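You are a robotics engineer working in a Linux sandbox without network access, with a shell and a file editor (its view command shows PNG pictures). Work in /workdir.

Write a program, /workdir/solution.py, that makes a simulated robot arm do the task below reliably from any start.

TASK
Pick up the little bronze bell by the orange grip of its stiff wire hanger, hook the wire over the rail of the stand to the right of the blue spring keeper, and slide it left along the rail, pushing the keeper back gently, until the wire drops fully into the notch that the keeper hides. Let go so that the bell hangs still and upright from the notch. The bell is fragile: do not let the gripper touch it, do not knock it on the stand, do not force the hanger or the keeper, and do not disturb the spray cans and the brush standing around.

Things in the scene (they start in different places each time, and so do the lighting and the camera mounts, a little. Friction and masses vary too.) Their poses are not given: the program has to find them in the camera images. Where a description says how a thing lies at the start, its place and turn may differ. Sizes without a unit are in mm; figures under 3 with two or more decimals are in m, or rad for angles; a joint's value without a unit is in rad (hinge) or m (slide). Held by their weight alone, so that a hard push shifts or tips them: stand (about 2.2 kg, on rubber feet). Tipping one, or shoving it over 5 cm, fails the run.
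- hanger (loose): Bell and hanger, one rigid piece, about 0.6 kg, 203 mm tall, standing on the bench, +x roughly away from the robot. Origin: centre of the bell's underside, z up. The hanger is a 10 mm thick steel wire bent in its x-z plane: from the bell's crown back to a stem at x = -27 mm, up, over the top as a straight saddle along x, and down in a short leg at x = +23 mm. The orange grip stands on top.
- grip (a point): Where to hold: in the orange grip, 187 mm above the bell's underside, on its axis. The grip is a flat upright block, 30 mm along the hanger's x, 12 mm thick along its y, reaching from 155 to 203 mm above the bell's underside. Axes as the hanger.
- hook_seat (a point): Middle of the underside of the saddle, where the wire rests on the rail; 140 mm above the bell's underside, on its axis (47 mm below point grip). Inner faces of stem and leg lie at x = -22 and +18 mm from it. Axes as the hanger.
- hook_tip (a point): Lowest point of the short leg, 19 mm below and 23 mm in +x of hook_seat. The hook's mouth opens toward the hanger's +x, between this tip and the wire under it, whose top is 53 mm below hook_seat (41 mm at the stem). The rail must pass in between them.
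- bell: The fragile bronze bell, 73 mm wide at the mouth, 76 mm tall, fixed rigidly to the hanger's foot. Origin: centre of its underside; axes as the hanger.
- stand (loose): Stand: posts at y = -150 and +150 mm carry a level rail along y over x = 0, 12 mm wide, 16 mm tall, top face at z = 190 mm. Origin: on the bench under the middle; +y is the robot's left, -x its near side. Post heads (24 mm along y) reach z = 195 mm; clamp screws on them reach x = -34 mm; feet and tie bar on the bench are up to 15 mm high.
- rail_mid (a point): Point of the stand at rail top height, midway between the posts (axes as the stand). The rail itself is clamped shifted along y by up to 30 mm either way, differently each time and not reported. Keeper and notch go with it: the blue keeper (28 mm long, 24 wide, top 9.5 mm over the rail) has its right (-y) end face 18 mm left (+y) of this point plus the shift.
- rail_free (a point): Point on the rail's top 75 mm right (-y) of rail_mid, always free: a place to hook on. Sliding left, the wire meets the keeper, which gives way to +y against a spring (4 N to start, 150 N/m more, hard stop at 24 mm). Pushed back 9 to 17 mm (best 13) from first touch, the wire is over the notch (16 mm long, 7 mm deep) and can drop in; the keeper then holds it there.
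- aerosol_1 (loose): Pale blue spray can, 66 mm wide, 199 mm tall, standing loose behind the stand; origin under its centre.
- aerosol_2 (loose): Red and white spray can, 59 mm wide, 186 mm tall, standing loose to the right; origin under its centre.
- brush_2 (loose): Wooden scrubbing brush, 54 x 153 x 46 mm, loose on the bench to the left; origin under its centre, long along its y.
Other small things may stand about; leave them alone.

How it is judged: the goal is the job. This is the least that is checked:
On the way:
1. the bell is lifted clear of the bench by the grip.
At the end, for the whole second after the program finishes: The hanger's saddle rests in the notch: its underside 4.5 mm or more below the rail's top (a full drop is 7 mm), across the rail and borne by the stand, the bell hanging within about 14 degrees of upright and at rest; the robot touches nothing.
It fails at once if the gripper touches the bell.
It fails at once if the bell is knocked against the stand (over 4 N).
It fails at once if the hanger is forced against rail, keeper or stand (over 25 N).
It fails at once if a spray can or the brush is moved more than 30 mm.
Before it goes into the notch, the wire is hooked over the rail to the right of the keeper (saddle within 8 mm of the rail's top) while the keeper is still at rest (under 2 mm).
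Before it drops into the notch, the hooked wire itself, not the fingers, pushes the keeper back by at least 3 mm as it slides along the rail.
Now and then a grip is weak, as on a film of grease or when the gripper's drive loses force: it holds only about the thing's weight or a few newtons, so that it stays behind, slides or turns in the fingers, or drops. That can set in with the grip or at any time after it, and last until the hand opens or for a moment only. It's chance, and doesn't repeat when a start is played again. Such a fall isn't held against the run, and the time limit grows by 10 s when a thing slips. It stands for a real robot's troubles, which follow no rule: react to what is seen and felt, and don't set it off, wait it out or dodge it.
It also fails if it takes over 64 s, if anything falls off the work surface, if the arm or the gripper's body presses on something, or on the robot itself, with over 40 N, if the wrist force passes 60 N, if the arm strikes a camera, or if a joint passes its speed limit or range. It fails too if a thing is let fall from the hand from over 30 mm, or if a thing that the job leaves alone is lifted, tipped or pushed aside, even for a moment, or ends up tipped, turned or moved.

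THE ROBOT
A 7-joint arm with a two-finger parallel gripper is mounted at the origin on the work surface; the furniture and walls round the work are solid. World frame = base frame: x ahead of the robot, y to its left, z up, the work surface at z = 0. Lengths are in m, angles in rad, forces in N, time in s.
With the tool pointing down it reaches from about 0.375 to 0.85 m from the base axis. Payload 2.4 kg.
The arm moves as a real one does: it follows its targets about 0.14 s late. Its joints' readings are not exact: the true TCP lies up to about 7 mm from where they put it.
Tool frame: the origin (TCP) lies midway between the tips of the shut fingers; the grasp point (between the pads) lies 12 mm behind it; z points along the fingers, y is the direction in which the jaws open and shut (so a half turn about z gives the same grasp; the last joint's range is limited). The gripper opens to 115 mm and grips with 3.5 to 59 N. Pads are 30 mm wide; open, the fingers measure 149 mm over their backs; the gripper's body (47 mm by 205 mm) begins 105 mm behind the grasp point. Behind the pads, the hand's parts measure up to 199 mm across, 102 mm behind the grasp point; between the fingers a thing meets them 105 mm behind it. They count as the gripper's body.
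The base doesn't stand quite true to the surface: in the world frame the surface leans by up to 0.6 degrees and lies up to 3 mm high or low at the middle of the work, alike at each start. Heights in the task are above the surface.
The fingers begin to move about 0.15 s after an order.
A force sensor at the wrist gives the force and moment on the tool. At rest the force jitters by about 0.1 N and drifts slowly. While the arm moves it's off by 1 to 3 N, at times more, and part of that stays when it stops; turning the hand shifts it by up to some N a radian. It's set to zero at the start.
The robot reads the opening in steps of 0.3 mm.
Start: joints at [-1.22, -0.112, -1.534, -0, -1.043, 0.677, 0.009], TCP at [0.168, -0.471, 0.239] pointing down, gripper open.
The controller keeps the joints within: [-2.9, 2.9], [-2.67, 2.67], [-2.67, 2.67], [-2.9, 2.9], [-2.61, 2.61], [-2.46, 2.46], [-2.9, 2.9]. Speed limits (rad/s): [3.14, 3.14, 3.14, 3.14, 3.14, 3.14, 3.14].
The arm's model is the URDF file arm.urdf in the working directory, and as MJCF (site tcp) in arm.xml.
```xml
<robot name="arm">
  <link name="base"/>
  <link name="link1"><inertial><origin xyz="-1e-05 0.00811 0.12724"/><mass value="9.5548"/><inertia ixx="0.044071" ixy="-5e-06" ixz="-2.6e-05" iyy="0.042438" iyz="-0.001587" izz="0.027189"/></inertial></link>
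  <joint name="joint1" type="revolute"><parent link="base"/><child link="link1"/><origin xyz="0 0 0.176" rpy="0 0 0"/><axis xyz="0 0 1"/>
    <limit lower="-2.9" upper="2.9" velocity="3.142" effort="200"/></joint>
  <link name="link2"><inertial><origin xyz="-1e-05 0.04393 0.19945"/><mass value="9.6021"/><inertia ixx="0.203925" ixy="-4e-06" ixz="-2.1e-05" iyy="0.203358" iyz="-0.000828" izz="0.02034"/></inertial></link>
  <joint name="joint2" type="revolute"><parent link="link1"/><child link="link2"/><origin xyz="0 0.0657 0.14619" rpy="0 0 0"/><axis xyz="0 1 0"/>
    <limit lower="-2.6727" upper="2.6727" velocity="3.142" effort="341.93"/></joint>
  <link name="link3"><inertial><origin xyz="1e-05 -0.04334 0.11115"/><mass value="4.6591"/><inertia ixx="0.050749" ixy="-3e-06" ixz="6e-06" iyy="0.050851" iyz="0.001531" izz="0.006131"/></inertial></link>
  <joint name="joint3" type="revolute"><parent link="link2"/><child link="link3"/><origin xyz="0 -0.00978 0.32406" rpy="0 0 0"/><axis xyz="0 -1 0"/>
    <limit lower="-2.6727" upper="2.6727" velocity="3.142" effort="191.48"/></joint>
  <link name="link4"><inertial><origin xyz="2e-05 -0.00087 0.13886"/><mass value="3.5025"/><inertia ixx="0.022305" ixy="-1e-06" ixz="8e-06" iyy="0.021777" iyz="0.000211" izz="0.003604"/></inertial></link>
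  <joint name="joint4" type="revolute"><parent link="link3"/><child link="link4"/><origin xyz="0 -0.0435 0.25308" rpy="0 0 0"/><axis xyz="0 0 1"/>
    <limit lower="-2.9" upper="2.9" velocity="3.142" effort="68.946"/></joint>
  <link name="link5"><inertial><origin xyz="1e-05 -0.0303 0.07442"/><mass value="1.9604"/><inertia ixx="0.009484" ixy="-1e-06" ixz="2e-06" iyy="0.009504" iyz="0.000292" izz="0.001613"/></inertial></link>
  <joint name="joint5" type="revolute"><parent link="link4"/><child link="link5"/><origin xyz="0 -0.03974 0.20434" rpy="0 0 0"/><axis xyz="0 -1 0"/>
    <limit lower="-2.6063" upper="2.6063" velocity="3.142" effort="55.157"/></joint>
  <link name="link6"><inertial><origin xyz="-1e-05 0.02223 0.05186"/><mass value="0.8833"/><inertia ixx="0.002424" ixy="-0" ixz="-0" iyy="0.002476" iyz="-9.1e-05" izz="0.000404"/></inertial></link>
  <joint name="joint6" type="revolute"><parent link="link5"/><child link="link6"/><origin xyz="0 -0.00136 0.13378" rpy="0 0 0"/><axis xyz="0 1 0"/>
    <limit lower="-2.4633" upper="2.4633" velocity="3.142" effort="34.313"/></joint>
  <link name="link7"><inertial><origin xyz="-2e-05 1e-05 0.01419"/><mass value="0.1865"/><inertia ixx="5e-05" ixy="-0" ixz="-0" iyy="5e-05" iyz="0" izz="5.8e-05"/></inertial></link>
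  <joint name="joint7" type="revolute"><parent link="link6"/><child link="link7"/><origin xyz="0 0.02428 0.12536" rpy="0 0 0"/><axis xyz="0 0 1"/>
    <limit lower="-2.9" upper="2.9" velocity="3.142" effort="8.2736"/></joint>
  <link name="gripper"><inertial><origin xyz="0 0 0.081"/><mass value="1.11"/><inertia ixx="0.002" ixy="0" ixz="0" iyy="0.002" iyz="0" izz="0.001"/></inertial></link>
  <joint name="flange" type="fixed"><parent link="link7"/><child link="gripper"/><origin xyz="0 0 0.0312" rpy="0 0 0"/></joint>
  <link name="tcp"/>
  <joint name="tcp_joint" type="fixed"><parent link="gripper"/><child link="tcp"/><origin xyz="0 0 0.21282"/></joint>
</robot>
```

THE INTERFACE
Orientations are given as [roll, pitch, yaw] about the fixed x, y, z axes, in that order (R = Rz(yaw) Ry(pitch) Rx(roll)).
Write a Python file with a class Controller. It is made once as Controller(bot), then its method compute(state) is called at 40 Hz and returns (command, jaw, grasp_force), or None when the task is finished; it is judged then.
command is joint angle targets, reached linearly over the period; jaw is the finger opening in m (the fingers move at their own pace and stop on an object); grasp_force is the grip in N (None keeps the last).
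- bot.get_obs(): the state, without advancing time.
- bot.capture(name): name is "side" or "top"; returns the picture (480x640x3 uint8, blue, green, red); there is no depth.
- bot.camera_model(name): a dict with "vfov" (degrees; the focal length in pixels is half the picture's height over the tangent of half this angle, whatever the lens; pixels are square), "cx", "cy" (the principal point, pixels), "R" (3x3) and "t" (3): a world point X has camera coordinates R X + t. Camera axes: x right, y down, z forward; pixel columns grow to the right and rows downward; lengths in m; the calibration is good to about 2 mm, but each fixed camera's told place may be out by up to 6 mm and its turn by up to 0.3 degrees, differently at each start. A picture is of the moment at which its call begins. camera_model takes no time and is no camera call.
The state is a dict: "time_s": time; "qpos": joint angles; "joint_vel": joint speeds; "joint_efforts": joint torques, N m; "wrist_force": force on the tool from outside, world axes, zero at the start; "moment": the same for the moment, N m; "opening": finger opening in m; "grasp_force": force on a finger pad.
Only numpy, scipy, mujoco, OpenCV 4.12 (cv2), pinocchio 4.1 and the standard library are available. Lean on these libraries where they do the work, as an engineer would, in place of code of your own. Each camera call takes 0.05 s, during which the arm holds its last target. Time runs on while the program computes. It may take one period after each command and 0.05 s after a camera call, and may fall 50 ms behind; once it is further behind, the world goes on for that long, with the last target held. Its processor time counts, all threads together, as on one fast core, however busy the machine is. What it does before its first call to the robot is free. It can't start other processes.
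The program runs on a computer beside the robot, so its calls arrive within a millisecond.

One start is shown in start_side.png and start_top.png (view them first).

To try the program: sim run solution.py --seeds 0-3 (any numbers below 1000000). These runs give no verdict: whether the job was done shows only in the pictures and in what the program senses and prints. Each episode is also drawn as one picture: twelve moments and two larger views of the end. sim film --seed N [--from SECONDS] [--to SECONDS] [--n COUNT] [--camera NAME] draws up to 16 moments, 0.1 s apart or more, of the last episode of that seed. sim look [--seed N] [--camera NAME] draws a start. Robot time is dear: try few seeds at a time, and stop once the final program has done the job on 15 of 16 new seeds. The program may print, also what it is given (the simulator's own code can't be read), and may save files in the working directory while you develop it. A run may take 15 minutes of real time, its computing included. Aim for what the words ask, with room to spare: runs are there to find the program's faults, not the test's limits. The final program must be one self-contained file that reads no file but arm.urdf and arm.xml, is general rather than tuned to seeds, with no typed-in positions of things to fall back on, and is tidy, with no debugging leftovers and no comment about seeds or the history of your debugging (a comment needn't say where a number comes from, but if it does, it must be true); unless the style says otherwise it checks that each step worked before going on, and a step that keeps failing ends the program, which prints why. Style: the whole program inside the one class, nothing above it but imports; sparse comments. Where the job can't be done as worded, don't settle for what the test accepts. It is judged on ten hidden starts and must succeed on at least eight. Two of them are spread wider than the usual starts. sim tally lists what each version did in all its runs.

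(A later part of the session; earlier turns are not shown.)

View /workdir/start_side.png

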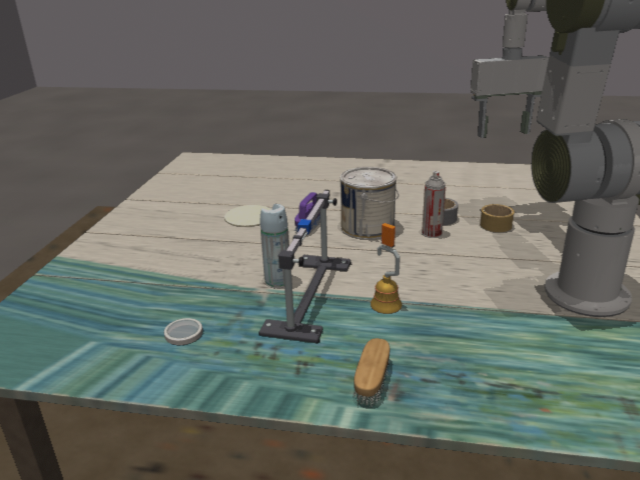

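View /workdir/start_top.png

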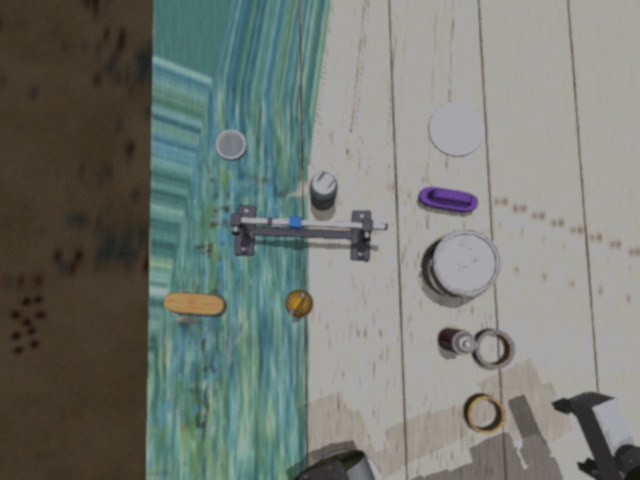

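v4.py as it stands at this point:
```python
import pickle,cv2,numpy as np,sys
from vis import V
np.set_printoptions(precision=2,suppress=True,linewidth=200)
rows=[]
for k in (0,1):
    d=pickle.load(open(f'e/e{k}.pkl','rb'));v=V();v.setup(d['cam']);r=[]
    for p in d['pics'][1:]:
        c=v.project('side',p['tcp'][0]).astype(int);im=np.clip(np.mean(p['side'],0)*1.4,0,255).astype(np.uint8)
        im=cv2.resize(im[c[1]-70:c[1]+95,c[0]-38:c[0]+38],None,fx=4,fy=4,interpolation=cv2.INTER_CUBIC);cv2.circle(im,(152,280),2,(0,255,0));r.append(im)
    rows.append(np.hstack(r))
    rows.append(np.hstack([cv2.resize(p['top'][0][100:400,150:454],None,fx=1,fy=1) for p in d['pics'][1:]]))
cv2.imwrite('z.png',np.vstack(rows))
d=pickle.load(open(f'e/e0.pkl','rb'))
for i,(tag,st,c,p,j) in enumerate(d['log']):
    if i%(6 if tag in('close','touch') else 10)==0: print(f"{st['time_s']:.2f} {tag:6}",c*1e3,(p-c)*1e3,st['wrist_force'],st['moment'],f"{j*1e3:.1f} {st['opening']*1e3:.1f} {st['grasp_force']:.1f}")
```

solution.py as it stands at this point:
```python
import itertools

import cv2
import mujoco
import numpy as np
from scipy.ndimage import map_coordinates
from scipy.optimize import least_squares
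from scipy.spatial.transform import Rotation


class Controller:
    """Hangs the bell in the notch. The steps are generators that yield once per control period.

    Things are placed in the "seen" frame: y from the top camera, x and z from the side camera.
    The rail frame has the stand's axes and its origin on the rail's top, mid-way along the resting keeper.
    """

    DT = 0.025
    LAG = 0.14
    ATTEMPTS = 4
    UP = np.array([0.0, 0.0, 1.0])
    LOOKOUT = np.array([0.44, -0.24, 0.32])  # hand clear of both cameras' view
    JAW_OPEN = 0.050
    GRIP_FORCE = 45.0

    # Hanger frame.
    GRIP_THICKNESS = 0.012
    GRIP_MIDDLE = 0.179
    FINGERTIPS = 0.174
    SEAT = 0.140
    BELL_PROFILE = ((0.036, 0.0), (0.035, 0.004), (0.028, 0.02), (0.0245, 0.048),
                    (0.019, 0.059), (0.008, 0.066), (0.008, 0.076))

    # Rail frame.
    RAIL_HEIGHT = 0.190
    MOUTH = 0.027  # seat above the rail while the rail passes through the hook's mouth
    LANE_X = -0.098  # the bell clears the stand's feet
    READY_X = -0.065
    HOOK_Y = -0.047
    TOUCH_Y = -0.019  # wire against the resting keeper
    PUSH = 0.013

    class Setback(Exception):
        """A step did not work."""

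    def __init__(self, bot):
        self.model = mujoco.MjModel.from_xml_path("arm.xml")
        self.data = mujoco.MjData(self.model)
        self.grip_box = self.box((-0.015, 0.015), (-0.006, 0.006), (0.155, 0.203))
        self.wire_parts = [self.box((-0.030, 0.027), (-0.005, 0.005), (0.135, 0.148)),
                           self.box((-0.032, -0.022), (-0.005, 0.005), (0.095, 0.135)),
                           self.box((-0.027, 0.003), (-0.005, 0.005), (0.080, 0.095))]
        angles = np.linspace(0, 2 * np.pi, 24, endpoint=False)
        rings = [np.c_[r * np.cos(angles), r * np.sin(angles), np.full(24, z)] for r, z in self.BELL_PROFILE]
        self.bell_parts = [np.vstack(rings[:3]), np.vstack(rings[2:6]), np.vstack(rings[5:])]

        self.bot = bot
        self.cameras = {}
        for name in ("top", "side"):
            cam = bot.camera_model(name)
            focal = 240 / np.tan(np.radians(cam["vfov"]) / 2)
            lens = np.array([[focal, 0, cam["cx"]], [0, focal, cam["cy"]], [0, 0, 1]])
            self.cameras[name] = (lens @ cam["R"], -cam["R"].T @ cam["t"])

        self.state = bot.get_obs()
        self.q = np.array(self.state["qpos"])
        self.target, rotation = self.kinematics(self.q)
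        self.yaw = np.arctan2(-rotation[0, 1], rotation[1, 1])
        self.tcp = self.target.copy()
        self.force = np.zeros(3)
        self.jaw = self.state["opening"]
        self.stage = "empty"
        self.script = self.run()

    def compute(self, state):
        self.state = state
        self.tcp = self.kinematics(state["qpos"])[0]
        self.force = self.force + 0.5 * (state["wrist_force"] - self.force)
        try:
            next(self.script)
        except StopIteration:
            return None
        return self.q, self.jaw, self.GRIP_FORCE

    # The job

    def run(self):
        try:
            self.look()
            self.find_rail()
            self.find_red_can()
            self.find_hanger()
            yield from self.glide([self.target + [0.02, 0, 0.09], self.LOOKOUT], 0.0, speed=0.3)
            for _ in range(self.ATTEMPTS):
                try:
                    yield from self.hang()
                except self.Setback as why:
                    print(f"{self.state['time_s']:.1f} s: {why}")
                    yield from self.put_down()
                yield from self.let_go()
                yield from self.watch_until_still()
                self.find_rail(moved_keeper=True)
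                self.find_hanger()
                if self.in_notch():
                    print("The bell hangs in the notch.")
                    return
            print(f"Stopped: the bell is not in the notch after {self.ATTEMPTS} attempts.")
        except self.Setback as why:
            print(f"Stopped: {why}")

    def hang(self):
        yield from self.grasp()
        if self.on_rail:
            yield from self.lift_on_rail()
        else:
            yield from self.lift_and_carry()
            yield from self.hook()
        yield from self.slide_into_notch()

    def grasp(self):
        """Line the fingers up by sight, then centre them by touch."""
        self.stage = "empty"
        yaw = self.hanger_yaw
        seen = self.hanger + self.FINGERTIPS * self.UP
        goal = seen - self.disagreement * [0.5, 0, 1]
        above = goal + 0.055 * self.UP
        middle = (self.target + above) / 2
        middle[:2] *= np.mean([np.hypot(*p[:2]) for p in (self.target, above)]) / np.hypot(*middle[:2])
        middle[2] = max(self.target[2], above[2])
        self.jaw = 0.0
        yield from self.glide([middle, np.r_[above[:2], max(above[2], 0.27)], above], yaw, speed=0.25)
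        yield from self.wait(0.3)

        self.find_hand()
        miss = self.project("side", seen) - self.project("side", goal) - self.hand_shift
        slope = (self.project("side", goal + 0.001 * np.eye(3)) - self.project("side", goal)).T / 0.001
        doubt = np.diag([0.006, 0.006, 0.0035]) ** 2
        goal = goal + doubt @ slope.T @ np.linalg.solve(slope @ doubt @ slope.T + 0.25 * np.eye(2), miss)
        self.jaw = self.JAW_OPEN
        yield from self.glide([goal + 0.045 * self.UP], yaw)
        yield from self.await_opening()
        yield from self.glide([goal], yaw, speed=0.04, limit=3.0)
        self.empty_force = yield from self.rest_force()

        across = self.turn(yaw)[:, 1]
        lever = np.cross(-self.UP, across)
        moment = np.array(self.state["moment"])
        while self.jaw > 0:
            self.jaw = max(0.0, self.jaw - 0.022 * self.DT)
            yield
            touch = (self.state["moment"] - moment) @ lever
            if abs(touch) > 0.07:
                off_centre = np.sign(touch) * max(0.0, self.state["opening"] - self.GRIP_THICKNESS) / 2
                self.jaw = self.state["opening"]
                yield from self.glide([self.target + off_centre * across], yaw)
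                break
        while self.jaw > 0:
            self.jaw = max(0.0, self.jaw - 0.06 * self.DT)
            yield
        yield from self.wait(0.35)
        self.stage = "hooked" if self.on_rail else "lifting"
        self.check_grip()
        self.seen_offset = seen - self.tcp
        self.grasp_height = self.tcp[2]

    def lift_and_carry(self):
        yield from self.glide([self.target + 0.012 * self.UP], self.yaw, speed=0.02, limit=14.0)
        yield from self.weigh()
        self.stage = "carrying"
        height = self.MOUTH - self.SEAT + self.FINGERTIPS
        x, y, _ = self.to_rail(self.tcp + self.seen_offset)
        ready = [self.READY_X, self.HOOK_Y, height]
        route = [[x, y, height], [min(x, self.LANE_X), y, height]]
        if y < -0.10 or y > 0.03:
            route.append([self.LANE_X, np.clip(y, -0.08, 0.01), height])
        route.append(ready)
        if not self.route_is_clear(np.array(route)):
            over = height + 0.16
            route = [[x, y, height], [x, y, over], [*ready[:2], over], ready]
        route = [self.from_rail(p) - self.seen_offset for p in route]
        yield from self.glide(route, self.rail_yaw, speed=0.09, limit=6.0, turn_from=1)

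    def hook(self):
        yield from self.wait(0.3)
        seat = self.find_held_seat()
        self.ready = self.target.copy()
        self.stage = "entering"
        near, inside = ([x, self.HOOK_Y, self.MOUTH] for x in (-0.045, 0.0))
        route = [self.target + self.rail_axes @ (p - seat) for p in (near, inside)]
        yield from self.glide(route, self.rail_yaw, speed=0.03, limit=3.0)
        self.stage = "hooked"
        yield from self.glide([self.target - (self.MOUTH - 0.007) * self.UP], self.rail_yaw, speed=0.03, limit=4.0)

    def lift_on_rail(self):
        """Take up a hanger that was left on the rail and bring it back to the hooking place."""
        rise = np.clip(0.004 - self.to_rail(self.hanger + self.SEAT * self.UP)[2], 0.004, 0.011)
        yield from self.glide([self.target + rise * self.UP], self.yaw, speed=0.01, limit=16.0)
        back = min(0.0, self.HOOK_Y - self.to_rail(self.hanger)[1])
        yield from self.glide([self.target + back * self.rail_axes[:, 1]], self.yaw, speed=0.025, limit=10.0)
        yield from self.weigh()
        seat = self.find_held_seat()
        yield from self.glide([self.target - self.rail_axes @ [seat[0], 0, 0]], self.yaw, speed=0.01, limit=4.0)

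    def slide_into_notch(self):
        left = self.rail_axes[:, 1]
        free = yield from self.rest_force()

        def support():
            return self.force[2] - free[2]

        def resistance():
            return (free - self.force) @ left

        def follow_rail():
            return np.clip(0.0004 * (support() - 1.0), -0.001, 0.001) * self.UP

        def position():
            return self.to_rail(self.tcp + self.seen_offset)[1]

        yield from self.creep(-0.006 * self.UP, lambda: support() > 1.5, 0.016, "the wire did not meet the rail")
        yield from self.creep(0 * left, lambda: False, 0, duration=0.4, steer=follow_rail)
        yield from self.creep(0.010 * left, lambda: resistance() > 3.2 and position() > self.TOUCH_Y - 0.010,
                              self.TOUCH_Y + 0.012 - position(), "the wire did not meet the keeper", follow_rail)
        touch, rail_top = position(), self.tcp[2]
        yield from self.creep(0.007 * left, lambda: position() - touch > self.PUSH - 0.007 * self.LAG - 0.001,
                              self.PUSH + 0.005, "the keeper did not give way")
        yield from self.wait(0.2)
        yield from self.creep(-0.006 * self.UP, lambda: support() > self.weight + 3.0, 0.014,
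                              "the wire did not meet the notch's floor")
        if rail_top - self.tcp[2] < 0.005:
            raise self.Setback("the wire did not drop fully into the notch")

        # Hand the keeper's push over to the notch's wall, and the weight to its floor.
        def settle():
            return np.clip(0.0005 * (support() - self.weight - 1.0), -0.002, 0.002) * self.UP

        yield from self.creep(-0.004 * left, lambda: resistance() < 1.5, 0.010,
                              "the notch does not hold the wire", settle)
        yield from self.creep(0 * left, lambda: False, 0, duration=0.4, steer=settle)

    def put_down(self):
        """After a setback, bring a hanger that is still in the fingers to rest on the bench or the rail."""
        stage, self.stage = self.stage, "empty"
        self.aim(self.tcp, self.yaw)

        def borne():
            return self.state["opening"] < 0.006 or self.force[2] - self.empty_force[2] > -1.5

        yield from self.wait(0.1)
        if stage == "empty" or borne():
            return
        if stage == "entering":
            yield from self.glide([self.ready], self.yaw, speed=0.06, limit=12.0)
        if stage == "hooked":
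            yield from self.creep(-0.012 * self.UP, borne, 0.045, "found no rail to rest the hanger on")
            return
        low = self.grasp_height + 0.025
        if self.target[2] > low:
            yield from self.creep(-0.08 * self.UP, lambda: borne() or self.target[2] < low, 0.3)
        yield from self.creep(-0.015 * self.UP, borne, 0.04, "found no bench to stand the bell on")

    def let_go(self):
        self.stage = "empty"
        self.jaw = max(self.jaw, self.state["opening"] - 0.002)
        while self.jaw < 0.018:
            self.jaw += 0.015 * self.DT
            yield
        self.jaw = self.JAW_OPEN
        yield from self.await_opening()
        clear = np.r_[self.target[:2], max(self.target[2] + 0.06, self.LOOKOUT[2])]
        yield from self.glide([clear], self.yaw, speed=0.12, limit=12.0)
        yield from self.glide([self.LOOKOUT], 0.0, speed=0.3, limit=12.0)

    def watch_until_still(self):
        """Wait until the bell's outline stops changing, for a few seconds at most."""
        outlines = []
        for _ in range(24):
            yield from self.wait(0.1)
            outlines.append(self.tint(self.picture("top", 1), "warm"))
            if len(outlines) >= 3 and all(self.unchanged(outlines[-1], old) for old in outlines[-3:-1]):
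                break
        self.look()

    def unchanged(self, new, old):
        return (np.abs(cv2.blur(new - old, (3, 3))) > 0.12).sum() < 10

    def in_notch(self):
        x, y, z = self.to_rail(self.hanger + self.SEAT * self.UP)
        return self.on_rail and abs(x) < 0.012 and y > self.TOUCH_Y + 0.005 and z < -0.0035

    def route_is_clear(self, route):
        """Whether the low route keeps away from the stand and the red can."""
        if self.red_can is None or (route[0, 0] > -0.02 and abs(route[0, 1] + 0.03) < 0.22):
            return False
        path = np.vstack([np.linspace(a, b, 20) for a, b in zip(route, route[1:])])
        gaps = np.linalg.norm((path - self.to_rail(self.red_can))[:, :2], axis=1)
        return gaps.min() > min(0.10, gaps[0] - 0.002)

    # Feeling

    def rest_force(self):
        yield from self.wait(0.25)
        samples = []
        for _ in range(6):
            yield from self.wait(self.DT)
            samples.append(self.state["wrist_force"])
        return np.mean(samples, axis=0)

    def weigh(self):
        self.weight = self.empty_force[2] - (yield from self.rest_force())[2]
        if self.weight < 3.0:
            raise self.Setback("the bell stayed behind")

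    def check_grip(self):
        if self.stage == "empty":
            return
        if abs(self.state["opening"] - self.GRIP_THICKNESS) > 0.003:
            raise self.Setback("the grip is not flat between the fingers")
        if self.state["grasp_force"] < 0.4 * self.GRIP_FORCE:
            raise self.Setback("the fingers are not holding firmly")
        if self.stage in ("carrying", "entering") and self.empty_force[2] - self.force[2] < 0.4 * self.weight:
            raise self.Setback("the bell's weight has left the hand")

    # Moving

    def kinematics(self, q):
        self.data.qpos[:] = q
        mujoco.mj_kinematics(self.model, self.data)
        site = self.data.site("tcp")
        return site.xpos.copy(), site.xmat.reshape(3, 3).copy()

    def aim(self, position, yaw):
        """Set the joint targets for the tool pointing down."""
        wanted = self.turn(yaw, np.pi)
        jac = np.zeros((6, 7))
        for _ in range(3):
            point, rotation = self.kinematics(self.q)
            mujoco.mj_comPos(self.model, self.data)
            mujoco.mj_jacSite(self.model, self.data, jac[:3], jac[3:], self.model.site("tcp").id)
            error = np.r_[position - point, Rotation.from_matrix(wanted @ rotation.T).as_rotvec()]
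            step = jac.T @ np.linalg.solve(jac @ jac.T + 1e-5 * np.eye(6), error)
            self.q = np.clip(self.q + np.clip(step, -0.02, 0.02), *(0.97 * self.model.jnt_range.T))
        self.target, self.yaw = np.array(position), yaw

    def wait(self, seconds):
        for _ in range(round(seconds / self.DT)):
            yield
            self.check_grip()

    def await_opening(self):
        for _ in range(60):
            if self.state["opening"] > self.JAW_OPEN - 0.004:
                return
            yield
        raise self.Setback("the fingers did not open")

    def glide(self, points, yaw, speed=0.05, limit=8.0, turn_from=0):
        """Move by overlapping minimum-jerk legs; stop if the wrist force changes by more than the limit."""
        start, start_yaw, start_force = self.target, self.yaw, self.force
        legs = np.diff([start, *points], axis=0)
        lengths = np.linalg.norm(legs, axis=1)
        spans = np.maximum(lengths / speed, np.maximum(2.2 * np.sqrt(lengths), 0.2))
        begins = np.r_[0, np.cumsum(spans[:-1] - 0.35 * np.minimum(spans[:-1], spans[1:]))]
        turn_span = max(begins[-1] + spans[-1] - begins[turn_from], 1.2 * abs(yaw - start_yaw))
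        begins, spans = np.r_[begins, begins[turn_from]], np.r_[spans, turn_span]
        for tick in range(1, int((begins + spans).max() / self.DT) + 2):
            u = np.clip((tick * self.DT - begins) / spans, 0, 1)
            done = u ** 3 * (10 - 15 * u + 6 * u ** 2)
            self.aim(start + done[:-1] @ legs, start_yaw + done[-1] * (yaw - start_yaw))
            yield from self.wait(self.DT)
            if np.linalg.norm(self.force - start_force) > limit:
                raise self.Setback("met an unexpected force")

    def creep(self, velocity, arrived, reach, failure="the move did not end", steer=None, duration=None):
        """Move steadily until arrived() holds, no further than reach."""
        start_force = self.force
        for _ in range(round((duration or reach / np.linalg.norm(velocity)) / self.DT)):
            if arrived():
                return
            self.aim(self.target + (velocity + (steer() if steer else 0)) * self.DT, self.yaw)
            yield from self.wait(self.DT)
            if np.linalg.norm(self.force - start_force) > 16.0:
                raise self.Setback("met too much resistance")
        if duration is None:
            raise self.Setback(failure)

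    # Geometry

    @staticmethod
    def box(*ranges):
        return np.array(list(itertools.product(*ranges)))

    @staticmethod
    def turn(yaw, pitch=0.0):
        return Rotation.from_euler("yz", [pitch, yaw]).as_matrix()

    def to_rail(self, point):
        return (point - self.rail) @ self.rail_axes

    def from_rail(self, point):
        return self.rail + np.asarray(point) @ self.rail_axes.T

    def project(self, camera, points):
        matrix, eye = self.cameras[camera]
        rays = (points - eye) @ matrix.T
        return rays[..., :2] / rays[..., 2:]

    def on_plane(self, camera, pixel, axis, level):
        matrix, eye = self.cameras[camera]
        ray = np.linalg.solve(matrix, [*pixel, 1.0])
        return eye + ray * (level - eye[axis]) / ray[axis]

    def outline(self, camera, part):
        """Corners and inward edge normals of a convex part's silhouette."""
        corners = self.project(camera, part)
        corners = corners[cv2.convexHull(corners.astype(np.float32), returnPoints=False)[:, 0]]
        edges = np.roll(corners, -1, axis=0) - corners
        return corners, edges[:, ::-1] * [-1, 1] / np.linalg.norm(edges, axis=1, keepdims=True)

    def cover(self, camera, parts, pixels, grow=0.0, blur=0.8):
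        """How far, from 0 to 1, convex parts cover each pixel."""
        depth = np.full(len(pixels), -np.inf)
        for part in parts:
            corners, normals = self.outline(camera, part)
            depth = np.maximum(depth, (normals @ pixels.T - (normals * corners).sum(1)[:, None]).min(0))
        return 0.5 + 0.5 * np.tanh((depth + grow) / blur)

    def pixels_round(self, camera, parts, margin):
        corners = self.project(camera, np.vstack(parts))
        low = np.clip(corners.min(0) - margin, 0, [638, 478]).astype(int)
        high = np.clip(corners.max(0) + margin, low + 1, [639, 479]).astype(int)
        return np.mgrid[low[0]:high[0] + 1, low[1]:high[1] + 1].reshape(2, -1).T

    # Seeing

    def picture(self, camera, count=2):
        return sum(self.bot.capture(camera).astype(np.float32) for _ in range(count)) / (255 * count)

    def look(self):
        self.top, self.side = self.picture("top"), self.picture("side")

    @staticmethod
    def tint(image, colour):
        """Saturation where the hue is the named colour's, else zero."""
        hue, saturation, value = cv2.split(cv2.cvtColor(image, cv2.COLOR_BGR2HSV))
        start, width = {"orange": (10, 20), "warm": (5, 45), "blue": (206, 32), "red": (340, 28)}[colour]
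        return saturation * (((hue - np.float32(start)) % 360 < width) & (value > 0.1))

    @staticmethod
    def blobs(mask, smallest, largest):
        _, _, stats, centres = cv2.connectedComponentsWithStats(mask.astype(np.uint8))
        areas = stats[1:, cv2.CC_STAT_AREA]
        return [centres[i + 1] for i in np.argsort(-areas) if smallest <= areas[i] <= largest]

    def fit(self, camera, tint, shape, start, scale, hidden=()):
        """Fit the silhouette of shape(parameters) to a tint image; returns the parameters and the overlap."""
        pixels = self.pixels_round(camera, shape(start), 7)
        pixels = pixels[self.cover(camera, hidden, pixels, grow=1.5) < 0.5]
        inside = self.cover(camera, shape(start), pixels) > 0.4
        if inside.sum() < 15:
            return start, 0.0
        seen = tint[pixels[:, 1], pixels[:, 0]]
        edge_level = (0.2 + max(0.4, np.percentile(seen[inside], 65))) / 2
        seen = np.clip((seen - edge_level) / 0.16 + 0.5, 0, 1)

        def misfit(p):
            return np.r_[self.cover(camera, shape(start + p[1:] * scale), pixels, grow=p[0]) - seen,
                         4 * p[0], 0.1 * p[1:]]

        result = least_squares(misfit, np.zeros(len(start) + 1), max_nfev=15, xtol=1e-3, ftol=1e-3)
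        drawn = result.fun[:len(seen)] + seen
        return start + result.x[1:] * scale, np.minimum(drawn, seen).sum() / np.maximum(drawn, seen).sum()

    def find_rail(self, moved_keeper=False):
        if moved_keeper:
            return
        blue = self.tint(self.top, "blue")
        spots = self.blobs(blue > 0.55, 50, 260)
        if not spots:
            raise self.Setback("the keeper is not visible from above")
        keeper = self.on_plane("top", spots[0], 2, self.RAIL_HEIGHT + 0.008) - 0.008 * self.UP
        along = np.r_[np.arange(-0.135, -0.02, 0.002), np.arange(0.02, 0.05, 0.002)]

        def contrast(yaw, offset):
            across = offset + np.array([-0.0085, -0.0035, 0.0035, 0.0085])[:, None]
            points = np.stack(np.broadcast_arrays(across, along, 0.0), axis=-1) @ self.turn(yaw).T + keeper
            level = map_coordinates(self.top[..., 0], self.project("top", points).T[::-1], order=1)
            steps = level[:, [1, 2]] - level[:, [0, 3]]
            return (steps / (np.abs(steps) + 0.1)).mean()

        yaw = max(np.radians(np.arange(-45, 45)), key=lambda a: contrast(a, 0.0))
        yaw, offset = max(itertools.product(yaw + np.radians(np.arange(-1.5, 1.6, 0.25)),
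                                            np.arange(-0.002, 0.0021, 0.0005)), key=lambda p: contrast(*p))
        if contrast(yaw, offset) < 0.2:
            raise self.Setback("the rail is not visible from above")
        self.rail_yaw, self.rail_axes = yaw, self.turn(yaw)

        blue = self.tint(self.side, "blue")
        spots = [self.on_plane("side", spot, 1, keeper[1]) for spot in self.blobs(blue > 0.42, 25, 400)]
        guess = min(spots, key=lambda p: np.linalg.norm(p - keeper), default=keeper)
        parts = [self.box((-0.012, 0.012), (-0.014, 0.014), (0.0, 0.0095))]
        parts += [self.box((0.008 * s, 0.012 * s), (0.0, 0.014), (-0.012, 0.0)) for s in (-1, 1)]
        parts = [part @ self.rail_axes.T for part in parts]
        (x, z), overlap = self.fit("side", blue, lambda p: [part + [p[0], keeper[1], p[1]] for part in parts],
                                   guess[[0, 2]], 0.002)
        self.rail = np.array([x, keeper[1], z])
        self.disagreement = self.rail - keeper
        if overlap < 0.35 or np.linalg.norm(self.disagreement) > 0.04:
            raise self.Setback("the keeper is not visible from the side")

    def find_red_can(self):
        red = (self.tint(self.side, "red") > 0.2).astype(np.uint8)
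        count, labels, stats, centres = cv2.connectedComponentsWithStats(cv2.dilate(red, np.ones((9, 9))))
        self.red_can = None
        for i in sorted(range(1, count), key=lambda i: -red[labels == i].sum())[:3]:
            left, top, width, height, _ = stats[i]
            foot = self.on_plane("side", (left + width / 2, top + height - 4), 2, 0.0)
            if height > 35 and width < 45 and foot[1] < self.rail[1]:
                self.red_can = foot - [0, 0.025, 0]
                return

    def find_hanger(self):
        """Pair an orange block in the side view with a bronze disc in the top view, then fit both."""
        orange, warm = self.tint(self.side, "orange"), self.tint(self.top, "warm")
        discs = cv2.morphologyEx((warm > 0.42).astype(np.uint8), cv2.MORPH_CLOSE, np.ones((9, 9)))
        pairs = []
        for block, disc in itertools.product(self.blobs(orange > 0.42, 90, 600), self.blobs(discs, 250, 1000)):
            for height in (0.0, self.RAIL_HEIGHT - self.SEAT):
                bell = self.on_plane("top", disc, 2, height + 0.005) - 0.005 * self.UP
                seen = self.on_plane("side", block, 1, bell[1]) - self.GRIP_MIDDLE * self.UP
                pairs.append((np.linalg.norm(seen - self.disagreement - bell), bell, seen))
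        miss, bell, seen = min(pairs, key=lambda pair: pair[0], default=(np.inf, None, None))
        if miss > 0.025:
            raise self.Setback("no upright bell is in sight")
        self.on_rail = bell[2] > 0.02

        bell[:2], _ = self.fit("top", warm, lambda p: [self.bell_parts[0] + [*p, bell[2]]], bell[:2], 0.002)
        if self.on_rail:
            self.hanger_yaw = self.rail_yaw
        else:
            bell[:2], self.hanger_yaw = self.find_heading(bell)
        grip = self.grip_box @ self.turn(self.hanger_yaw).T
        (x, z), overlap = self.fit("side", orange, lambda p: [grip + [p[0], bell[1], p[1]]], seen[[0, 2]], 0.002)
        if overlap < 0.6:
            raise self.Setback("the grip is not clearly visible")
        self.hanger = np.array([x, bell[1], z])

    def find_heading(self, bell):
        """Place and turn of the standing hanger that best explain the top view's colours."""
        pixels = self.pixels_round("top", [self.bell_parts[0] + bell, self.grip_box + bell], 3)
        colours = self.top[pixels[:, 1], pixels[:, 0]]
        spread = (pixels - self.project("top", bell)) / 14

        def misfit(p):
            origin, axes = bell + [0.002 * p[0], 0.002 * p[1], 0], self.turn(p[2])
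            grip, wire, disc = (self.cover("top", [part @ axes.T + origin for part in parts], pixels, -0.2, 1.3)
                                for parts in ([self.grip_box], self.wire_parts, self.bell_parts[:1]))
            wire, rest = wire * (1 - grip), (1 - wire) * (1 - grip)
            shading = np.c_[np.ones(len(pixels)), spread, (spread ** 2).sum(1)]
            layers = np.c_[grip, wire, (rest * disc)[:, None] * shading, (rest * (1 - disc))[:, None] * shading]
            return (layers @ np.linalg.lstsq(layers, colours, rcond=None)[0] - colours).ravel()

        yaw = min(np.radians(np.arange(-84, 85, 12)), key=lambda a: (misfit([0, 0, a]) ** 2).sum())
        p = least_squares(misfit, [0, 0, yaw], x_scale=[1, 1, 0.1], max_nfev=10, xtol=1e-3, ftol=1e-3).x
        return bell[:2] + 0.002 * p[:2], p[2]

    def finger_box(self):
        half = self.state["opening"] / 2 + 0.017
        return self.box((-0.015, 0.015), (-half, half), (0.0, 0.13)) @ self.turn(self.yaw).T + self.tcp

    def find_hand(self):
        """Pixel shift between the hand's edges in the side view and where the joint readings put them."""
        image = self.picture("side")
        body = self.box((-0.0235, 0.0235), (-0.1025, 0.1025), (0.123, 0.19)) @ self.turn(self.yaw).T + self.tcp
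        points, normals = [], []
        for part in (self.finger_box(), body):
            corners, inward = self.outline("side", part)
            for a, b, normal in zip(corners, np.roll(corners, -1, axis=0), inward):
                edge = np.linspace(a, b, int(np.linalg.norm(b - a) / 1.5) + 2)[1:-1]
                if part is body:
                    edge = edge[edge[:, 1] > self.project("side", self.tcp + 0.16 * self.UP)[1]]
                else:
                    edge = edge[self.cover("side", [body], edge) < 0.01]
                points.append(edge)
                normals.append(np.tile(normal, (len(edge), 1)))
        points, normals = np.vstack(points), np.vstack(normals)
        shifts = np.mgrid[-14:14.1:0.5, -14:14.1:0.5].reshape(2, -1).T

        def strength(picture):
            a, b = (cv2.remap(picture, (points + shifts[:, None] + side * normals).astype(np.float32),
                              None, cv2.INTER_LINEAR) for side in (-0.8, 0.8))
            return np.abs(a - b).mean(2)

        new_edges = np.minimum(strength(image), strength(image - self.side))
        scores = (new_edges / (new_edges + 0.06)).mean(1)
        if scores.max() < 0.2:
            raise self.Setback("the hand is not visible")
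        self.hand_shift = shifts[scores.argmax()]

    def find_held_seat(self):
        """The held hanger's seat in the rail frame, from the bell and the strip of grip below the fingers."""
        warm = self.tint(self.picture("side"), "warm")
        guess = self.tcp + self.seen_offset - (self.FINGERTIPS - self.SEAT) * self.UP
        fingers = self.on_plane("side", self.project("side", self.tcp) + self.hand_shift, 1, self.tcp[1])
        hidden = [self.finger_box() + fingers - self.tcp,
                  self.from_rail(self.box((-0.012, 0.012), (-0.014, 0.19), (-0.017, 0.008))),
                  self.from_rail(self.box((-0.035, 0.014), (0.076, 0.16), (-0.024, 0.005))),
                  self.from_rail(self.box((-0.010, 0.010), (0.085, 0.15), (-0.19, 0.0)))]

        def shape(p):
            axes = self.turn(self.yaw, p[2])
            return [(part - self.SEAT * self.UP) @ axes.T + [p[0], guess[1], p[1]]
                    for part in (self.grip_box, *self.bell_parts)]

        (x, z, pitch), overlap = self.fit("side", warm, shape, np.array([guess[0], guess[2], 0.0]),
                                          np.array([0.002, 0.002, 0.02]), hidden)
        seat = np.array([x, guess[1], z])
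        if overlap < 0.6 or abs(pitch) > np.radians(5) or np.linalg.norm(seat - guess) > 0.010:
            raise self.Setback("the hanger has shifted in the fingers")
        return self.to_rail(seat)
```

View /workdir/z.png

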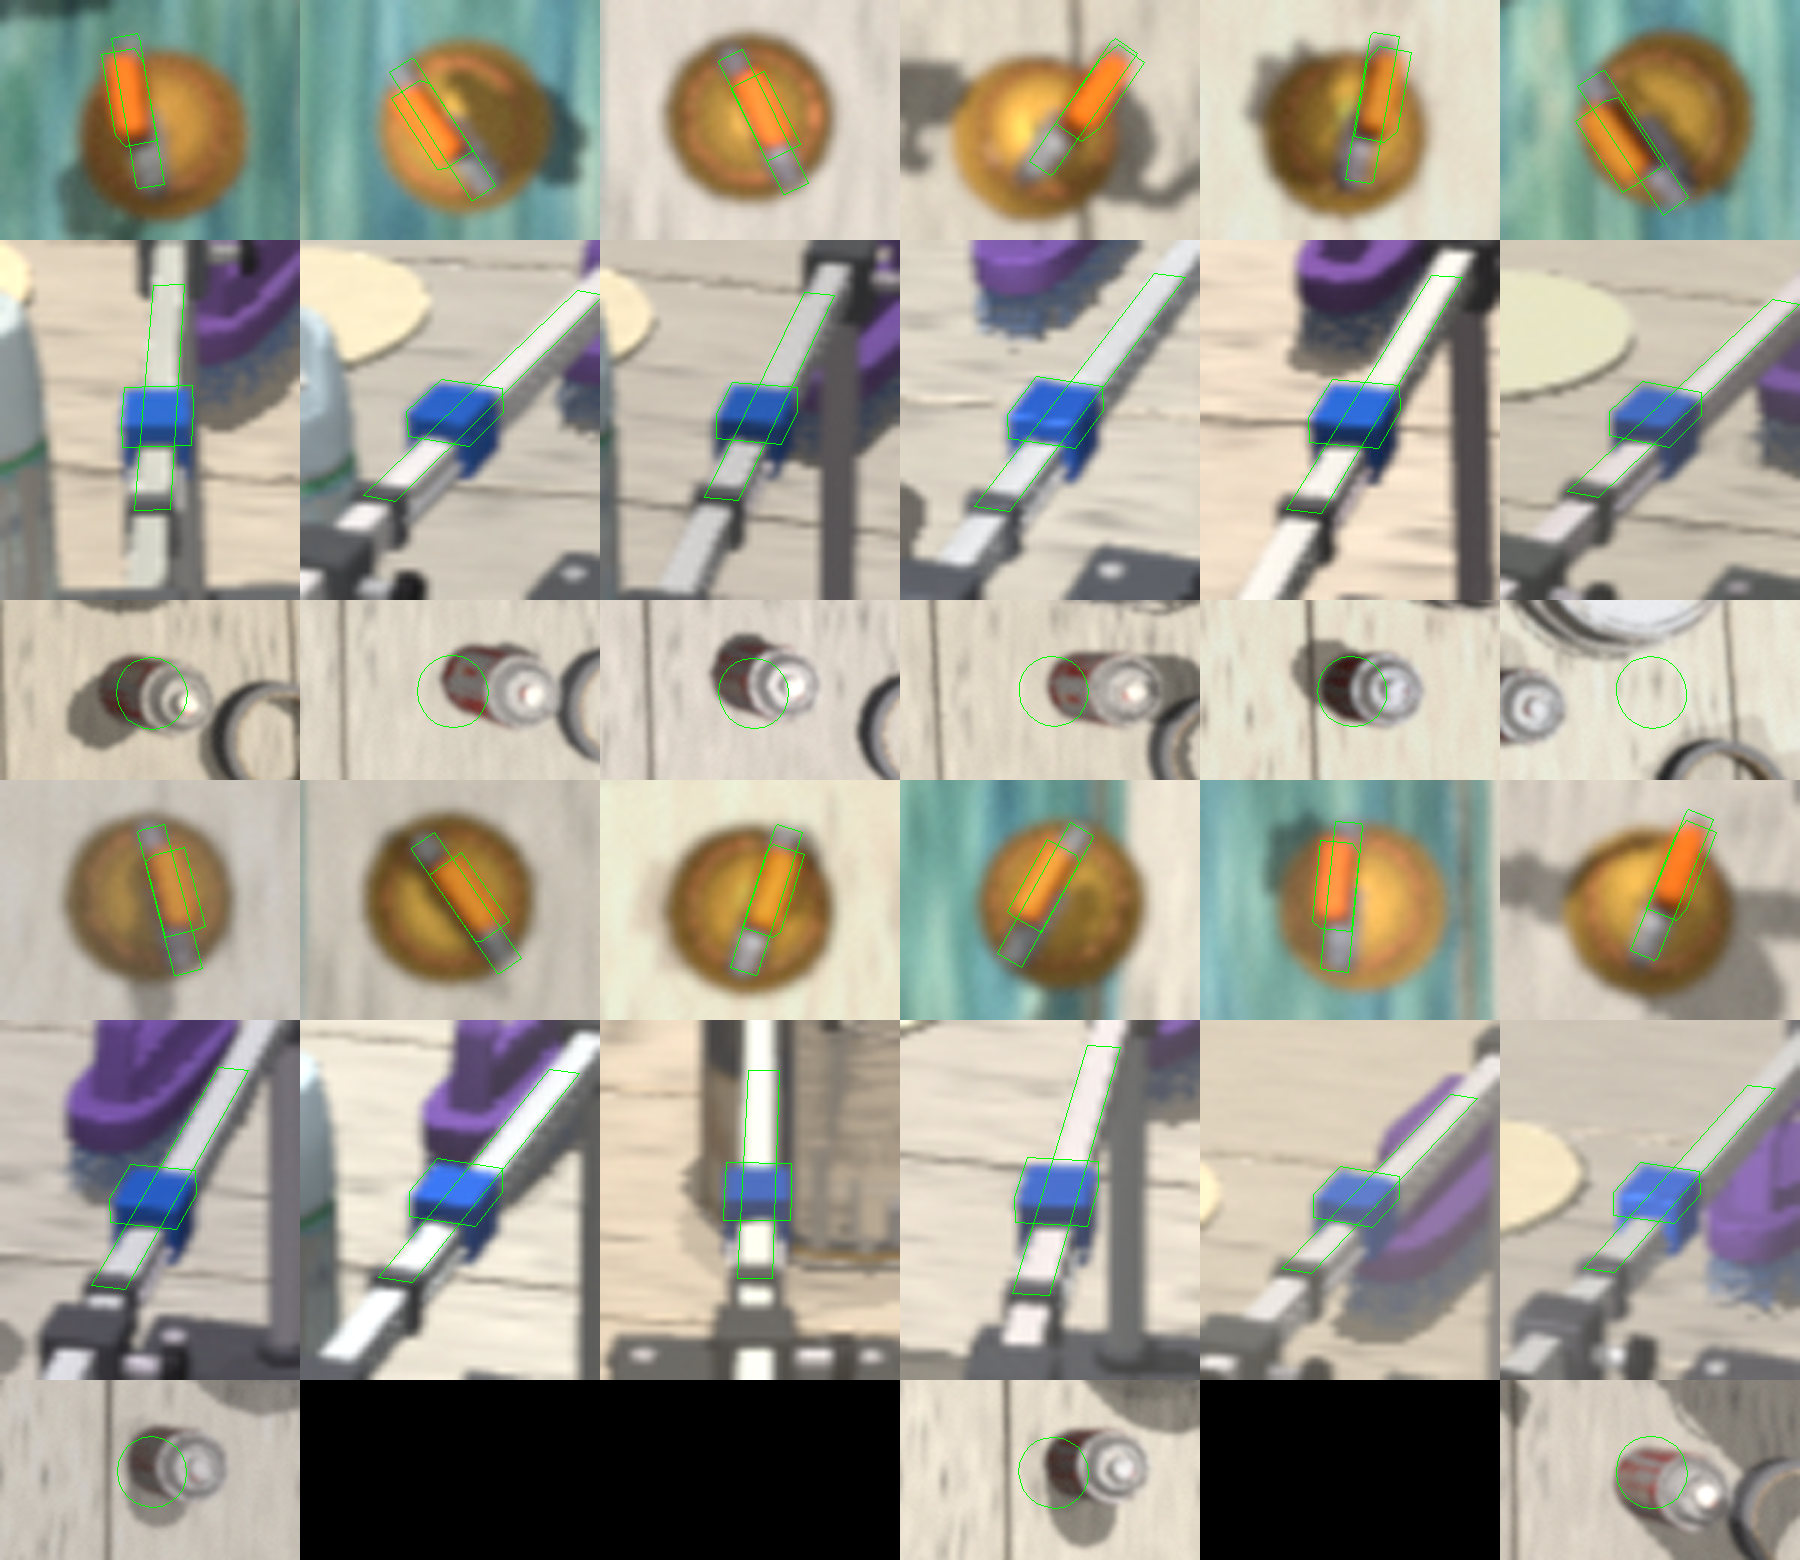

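```bash
cd /workdir; python - <<'E'
s=open('solution.py').read()
a=s.index('    def find_red_can');b=s.index('    def find_hanger')
s=s[:a]+'''    def find_red_can(self):
        """The red can's place, from its near side in the top view where the side view also shows red."""
        red_top, red_side = (self.tint(image, "red") > 0.18 for image in (self.top, self.side))
        eye = self.cameras["top"][1]
        self.red_can, most = None, 25
        for spot in self.blobs(cv2.dilate(red_top.astype(np.uint8), np.ones((7, 7))), 90, 1200):
            near_side = self.on_plane("top", spot, 2, 0.08)
            away = (near_side - eye) * [1, 1, 0]
            can = near_side + 0.025 * away / np.linalg.norm(away)
            pixels = self.pixels_round("side", [can + self.box((-0.03, 0.03), (0.0,), (-0.07, 0.07))], 0)
            count = red_side[pixels[:, 1], pixels[:, 0]].sum()
            if count > most:
                self.red_can, most = can, count

'''+s[b:]
s=s.replace('''                self.find_rail(moved_keeper=True)
                self.find_hanger()
''','''                self.find_hanger()
''').replace('''hangs in the notch.")
                    return
''','''hangs in the notch.")
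                    return
                if not self.on_rail:
                    self.find_rail()
                    self.find_hanger()
''').replace('''    def find_rail(self, moved_keeper=False):
        if moved_keeper:
            return
''','''    def find_rail(self):
''')
open('solution.py','w').write(s)
E
OMP_NUM_THREADS=1 python off.py
cat > mk.py <<'E'
import sys
s=open('solution.py').read().replace('class Controller:','class Base:')
s+='''
import pickle,os,time
np.set_printoptions(precision=1,suppress=True,linewidth=200)
class Controller(Base):
    def __init__(s,bot):
        s.log=[];s.pics=[];s.fn=f'/workdir/e/r{time.time():.2f}.pkl';s.tag=''
        Base.__init__(s,bot);print(s.fn)
    def picture(s,c,n=2):
        p=Base.picture(s,c,n)
        if n>1: s.pics.append((s.state['time_s'],c,(p*255+.5).astype(np.uint8)))
        return p
    def compute(s,st):
        s.inject(st)
        r=Base.compute(s,st)
        g=s.script;n=[]
        while g is not None: n.append(g.__name__);last=g;g=g.gi_yieldfrom
        s.log.append(('/'.join(n[1:4]),st,s.target.copy(),s.tcp.copy(),s.jaw))
        if r is None: pickle.dump(dict(log=s.log,pics=s.pics,cam={n:s.bot.camera_model(n) for n in('side','top')},rail=getattr(s,'rail',0),axes=getattr(s,'rail_axes',0),off=getattr(s,'seen_offset',0)),open(s.fn,'wb'))
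        return r
    def inject(s,st): pass
    def fit(s,*a,**k):
        r=Base.fit(s,*a,**k);s.last=r;return r
    def find_hanger(s):
        Base.find_hanger(s);print(f"{s.state['time_s']:.1f} seat",s.to_rail(s.hanger+s.SEAT*s.UP)*1e3,f'yaw {np.degrees(s.hanger_yaw):.0f} rail {np.degrees(s.rail_yaw):.0f} ov {s.last[1]:.2f}',s.rail*1e3,s.disagreement*1e3)
    def find_held_seat(s):
        try: r=Base.find_held_seat(s)
        finally: print(f"{s.state['time_s']:.1f} held ov {s.last[1]:.2f} pitch {np.degrees(s.last[0][2]):.1f} W {s.weight:.1f} hand",s.hand_shift,'off',s.seen_offset*1e3,'zg %.1f'%(s.grasp_height*1e3),'guess',s.to_rail(s.tcp+s.seen_offset-.034*s.UP)*1e3)
        print('   seen',r*1e3);return r
    def route_is_clear(s,r):
        c=Base.route_is_clear(s,r)
        if not c: print('high route',s.red_can)
        return c
    def slide_into_notch(s):
        i=len(s.log);yield from Base.slide_into_notch(s)
        F=np.array([l[1]['wrist_force'] for l in s.log[i:]])@s.rail_axes;F-=F[10:16].mean(0)
        P=np.array([s.to_rail(l[3]+s.seen_offset) for l in s.log[i:]])*1e3
        j=np.argmax(-F[:,1]>3.2)
        print(f"{s.state['time_s']:.1f} slide F",F.min(0),F.max(0),'end',F[-5:].mean(0),f'touch y {P[j,1]:.1f} push {P[:,1].max()-P[j,1]:.1f} end {P[-1,1]-P[j,1]:.1f} drop {P[j,2]-P[-1,2]:.1f}')
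'''
if len(sys.argv)>1: s+=open(sys.argv[1]).read()
open('dev.py','w').write(s)
E
cat > lg.py <<'E'
import pickle,sys,numpy as np
np.set_printoptions(precision=1,suppress=True,linewidth=200,formatter={'float':lambda x:f'{x:6.1f}'})
d=pickle.load(open(sys.argv[1],'rb'));a,b,k=float(sys.argv[2]),float(sys.argv[3]),int(sys.argv[4]);A=d['axes']
for i,(tag,st,c,p,j) in enumerate(d['log']):
    if a<=st['time_s']<=b and i%k==0: print(f"{st['time_s']:.2f} {tag[-22:]:22}",(p+d['off']-d['rail'])@A*1e3-[0,0,34],(c-p)@A*1e3,st['wrist_force']@A,st['moment']@A*10,f"{j*1e3:.1f} {st['opening']*1e3:.1f} {st['grasp_force']:.1f}")
E
python mk.py; sim run dev.py --seeds 0-1
```

```text
0 [649.5 166.1 192. ] 10.2 [1.5 0.  2. ] [558.5 164.    1.2] 8.8 [-89.9  14.1  -0.9] [ 357.3 -250.7   80. ] 0.13
1 [684.1 153.6 178.4] -11.2 [ -4.1   0.  -11.6] [446.3 173.8 -12.1] 33.5 [-237.2  -26.6   -0.5] [ 353.4 -265.1   80. ] 0.13
2 [661.2 120.8 190.8] 2.5 [2.3 0.  0.8] [470.9  13.4   0.4] 25.2 [-194.8  -99.    -0.5] [ 386.6 -245.8   80. ] 0.12
3 [622.3 203.4 178.8] -9.5 [  4.    0.  -11.2] [ 566.8 -132.1  -11.3] -36.8 [   0.5 -340.    -0.1] [ 403.1 -276.6   80. ] 0.13
4 [627. 198. 187.] -5.5 [ 2.4  0.  -3. ] [538.5 -54.9  -2.2] -11.8 [ -63.9 -260.2    0.7] [ 396.6 -191.3   80. ] 0.13
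5 [696.  125.4 184.4] -10.0 [ 7.7  0.  -5.6] [394.4 202.   -6.8] 32.6 [-310.3   23.1   -1.2] [ 406.4 -198.6   80. ] 0.13
6 [618.5 144.5 186.8] -3.0 [ 1.   0.  -3.2] [469.4 -28.9  -5.1] 15.6 [-139.9 -180.9   -1.9] [ 387.4 -199.1   80. ] 0.13
7 [637.4 150.7 188.3] -6.2 [ 1.9  0.  -1.7] [466.7  21.5  -2.7] 33.6 [-155.6 -147.    -1. ] None 0.13
8 [539.7 103.5 195.3] 5.8 [-1.3  0.   5.3] [474.3   3.4   5.5] -19.6 [-75.1 -93.1   0.2] None 0.13
9 [655.2 218.  177.2] 6.2 [ -1.4   0.  -12.8] [479.7 112.8 -13.1] -28.3 [-185.9  -85.5   -0.3] [ 397.9 -214.5   80. ] 0.14
10 [671.   66.9 184.4] -8.2 [ 3.6  0.  -5.6] [518.5 141.3  -7.9] -6.8 [-161.6   51.7   -2.3] [ 358.2 -253.2   80. ] 0.14
11 [695.8  75.3 190.5] -5.8 [20.5  0.   0.5] [567.5 -30.9   0.4] -21.7 [-117.  -118.5   -0. ] [ 356.5 -272.4   80. ] 0.15
seed 0: ran (38.7 s)
  peaks (forces smoothed over 0.04 s; joint_speed as a share of its limit): {'wrist_N': 14.97, 'joint_speed': 0.36}
  printed:
    /workdir/e/r1799223453.41.pkl
    0.0 seat [-237.1  -26.6  -50.5] yaw 34 rail -11 ov 0.87 [684.1 153.7 178.4] [ -4.1   0.  -11.6]
    12.8 held ov 0.91 pitch 0.6 W 5.2 hand [0. 2.] off [-3.7  0.8 -7.1] zg 169.0 guess [-65.3 -46.8  27.2]
       seen [-64.2 -46.6  25.7]
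    27.3 slide F [-3.8 -7.1 -1.2] [ 1.9  5.1 20.5] end [-3.7  5.   5. ] touch y -47.2 push 38.2 end 35.8 drop 5.6
    33.2 seat [-8.6  1.6 -0.8] yaw -11 rail -11 ov 0.86 [684.1 153.7 178.4] [ -4.1   0.  -11.6]
    37.1 s: met an unexpected force
    Stopped: met an unexpected force
seed 1: ran (36.53 s)
  peaks (forces smoothed over 0.04 s; joint_speed as a share of its limit): {'wrist_N': 13.74, 'joint_speed': 0.33}
  printed:
    /workdir/e/r1799223453.52.pkl
    0.0 seat [-89.9  13.6 -50.8] yaw 9 rail 10 ov 0.89 [649.5 166.2 192. ] [1.7 0.  2. ]
    11.3 held ov 0.92 pitch -0.3 W 5.6 hand [ 0.5 -2. ] off [-2.7  9.4  3.5] zg 171.6 guess [-65.1 -47.   27. ]
       seen [-65.  -47.   28.1]
    23.2 s: the wire did not meet the notch's floor
    31.0 seat [ 2.2 -2.2 -2.1] yaw 10 rail 10 ov 0.88 [649.5 166.2 192. ] [1.7 0.  2. ]
    34.9 s: met an unexpected force
    Stopped: met an unexpected force
seed 0 drawn, picture: /workdir/pics/film_17_0.png
seed 1 drawn, picture: /workdir/pics/film_17_1.png
2 run
```

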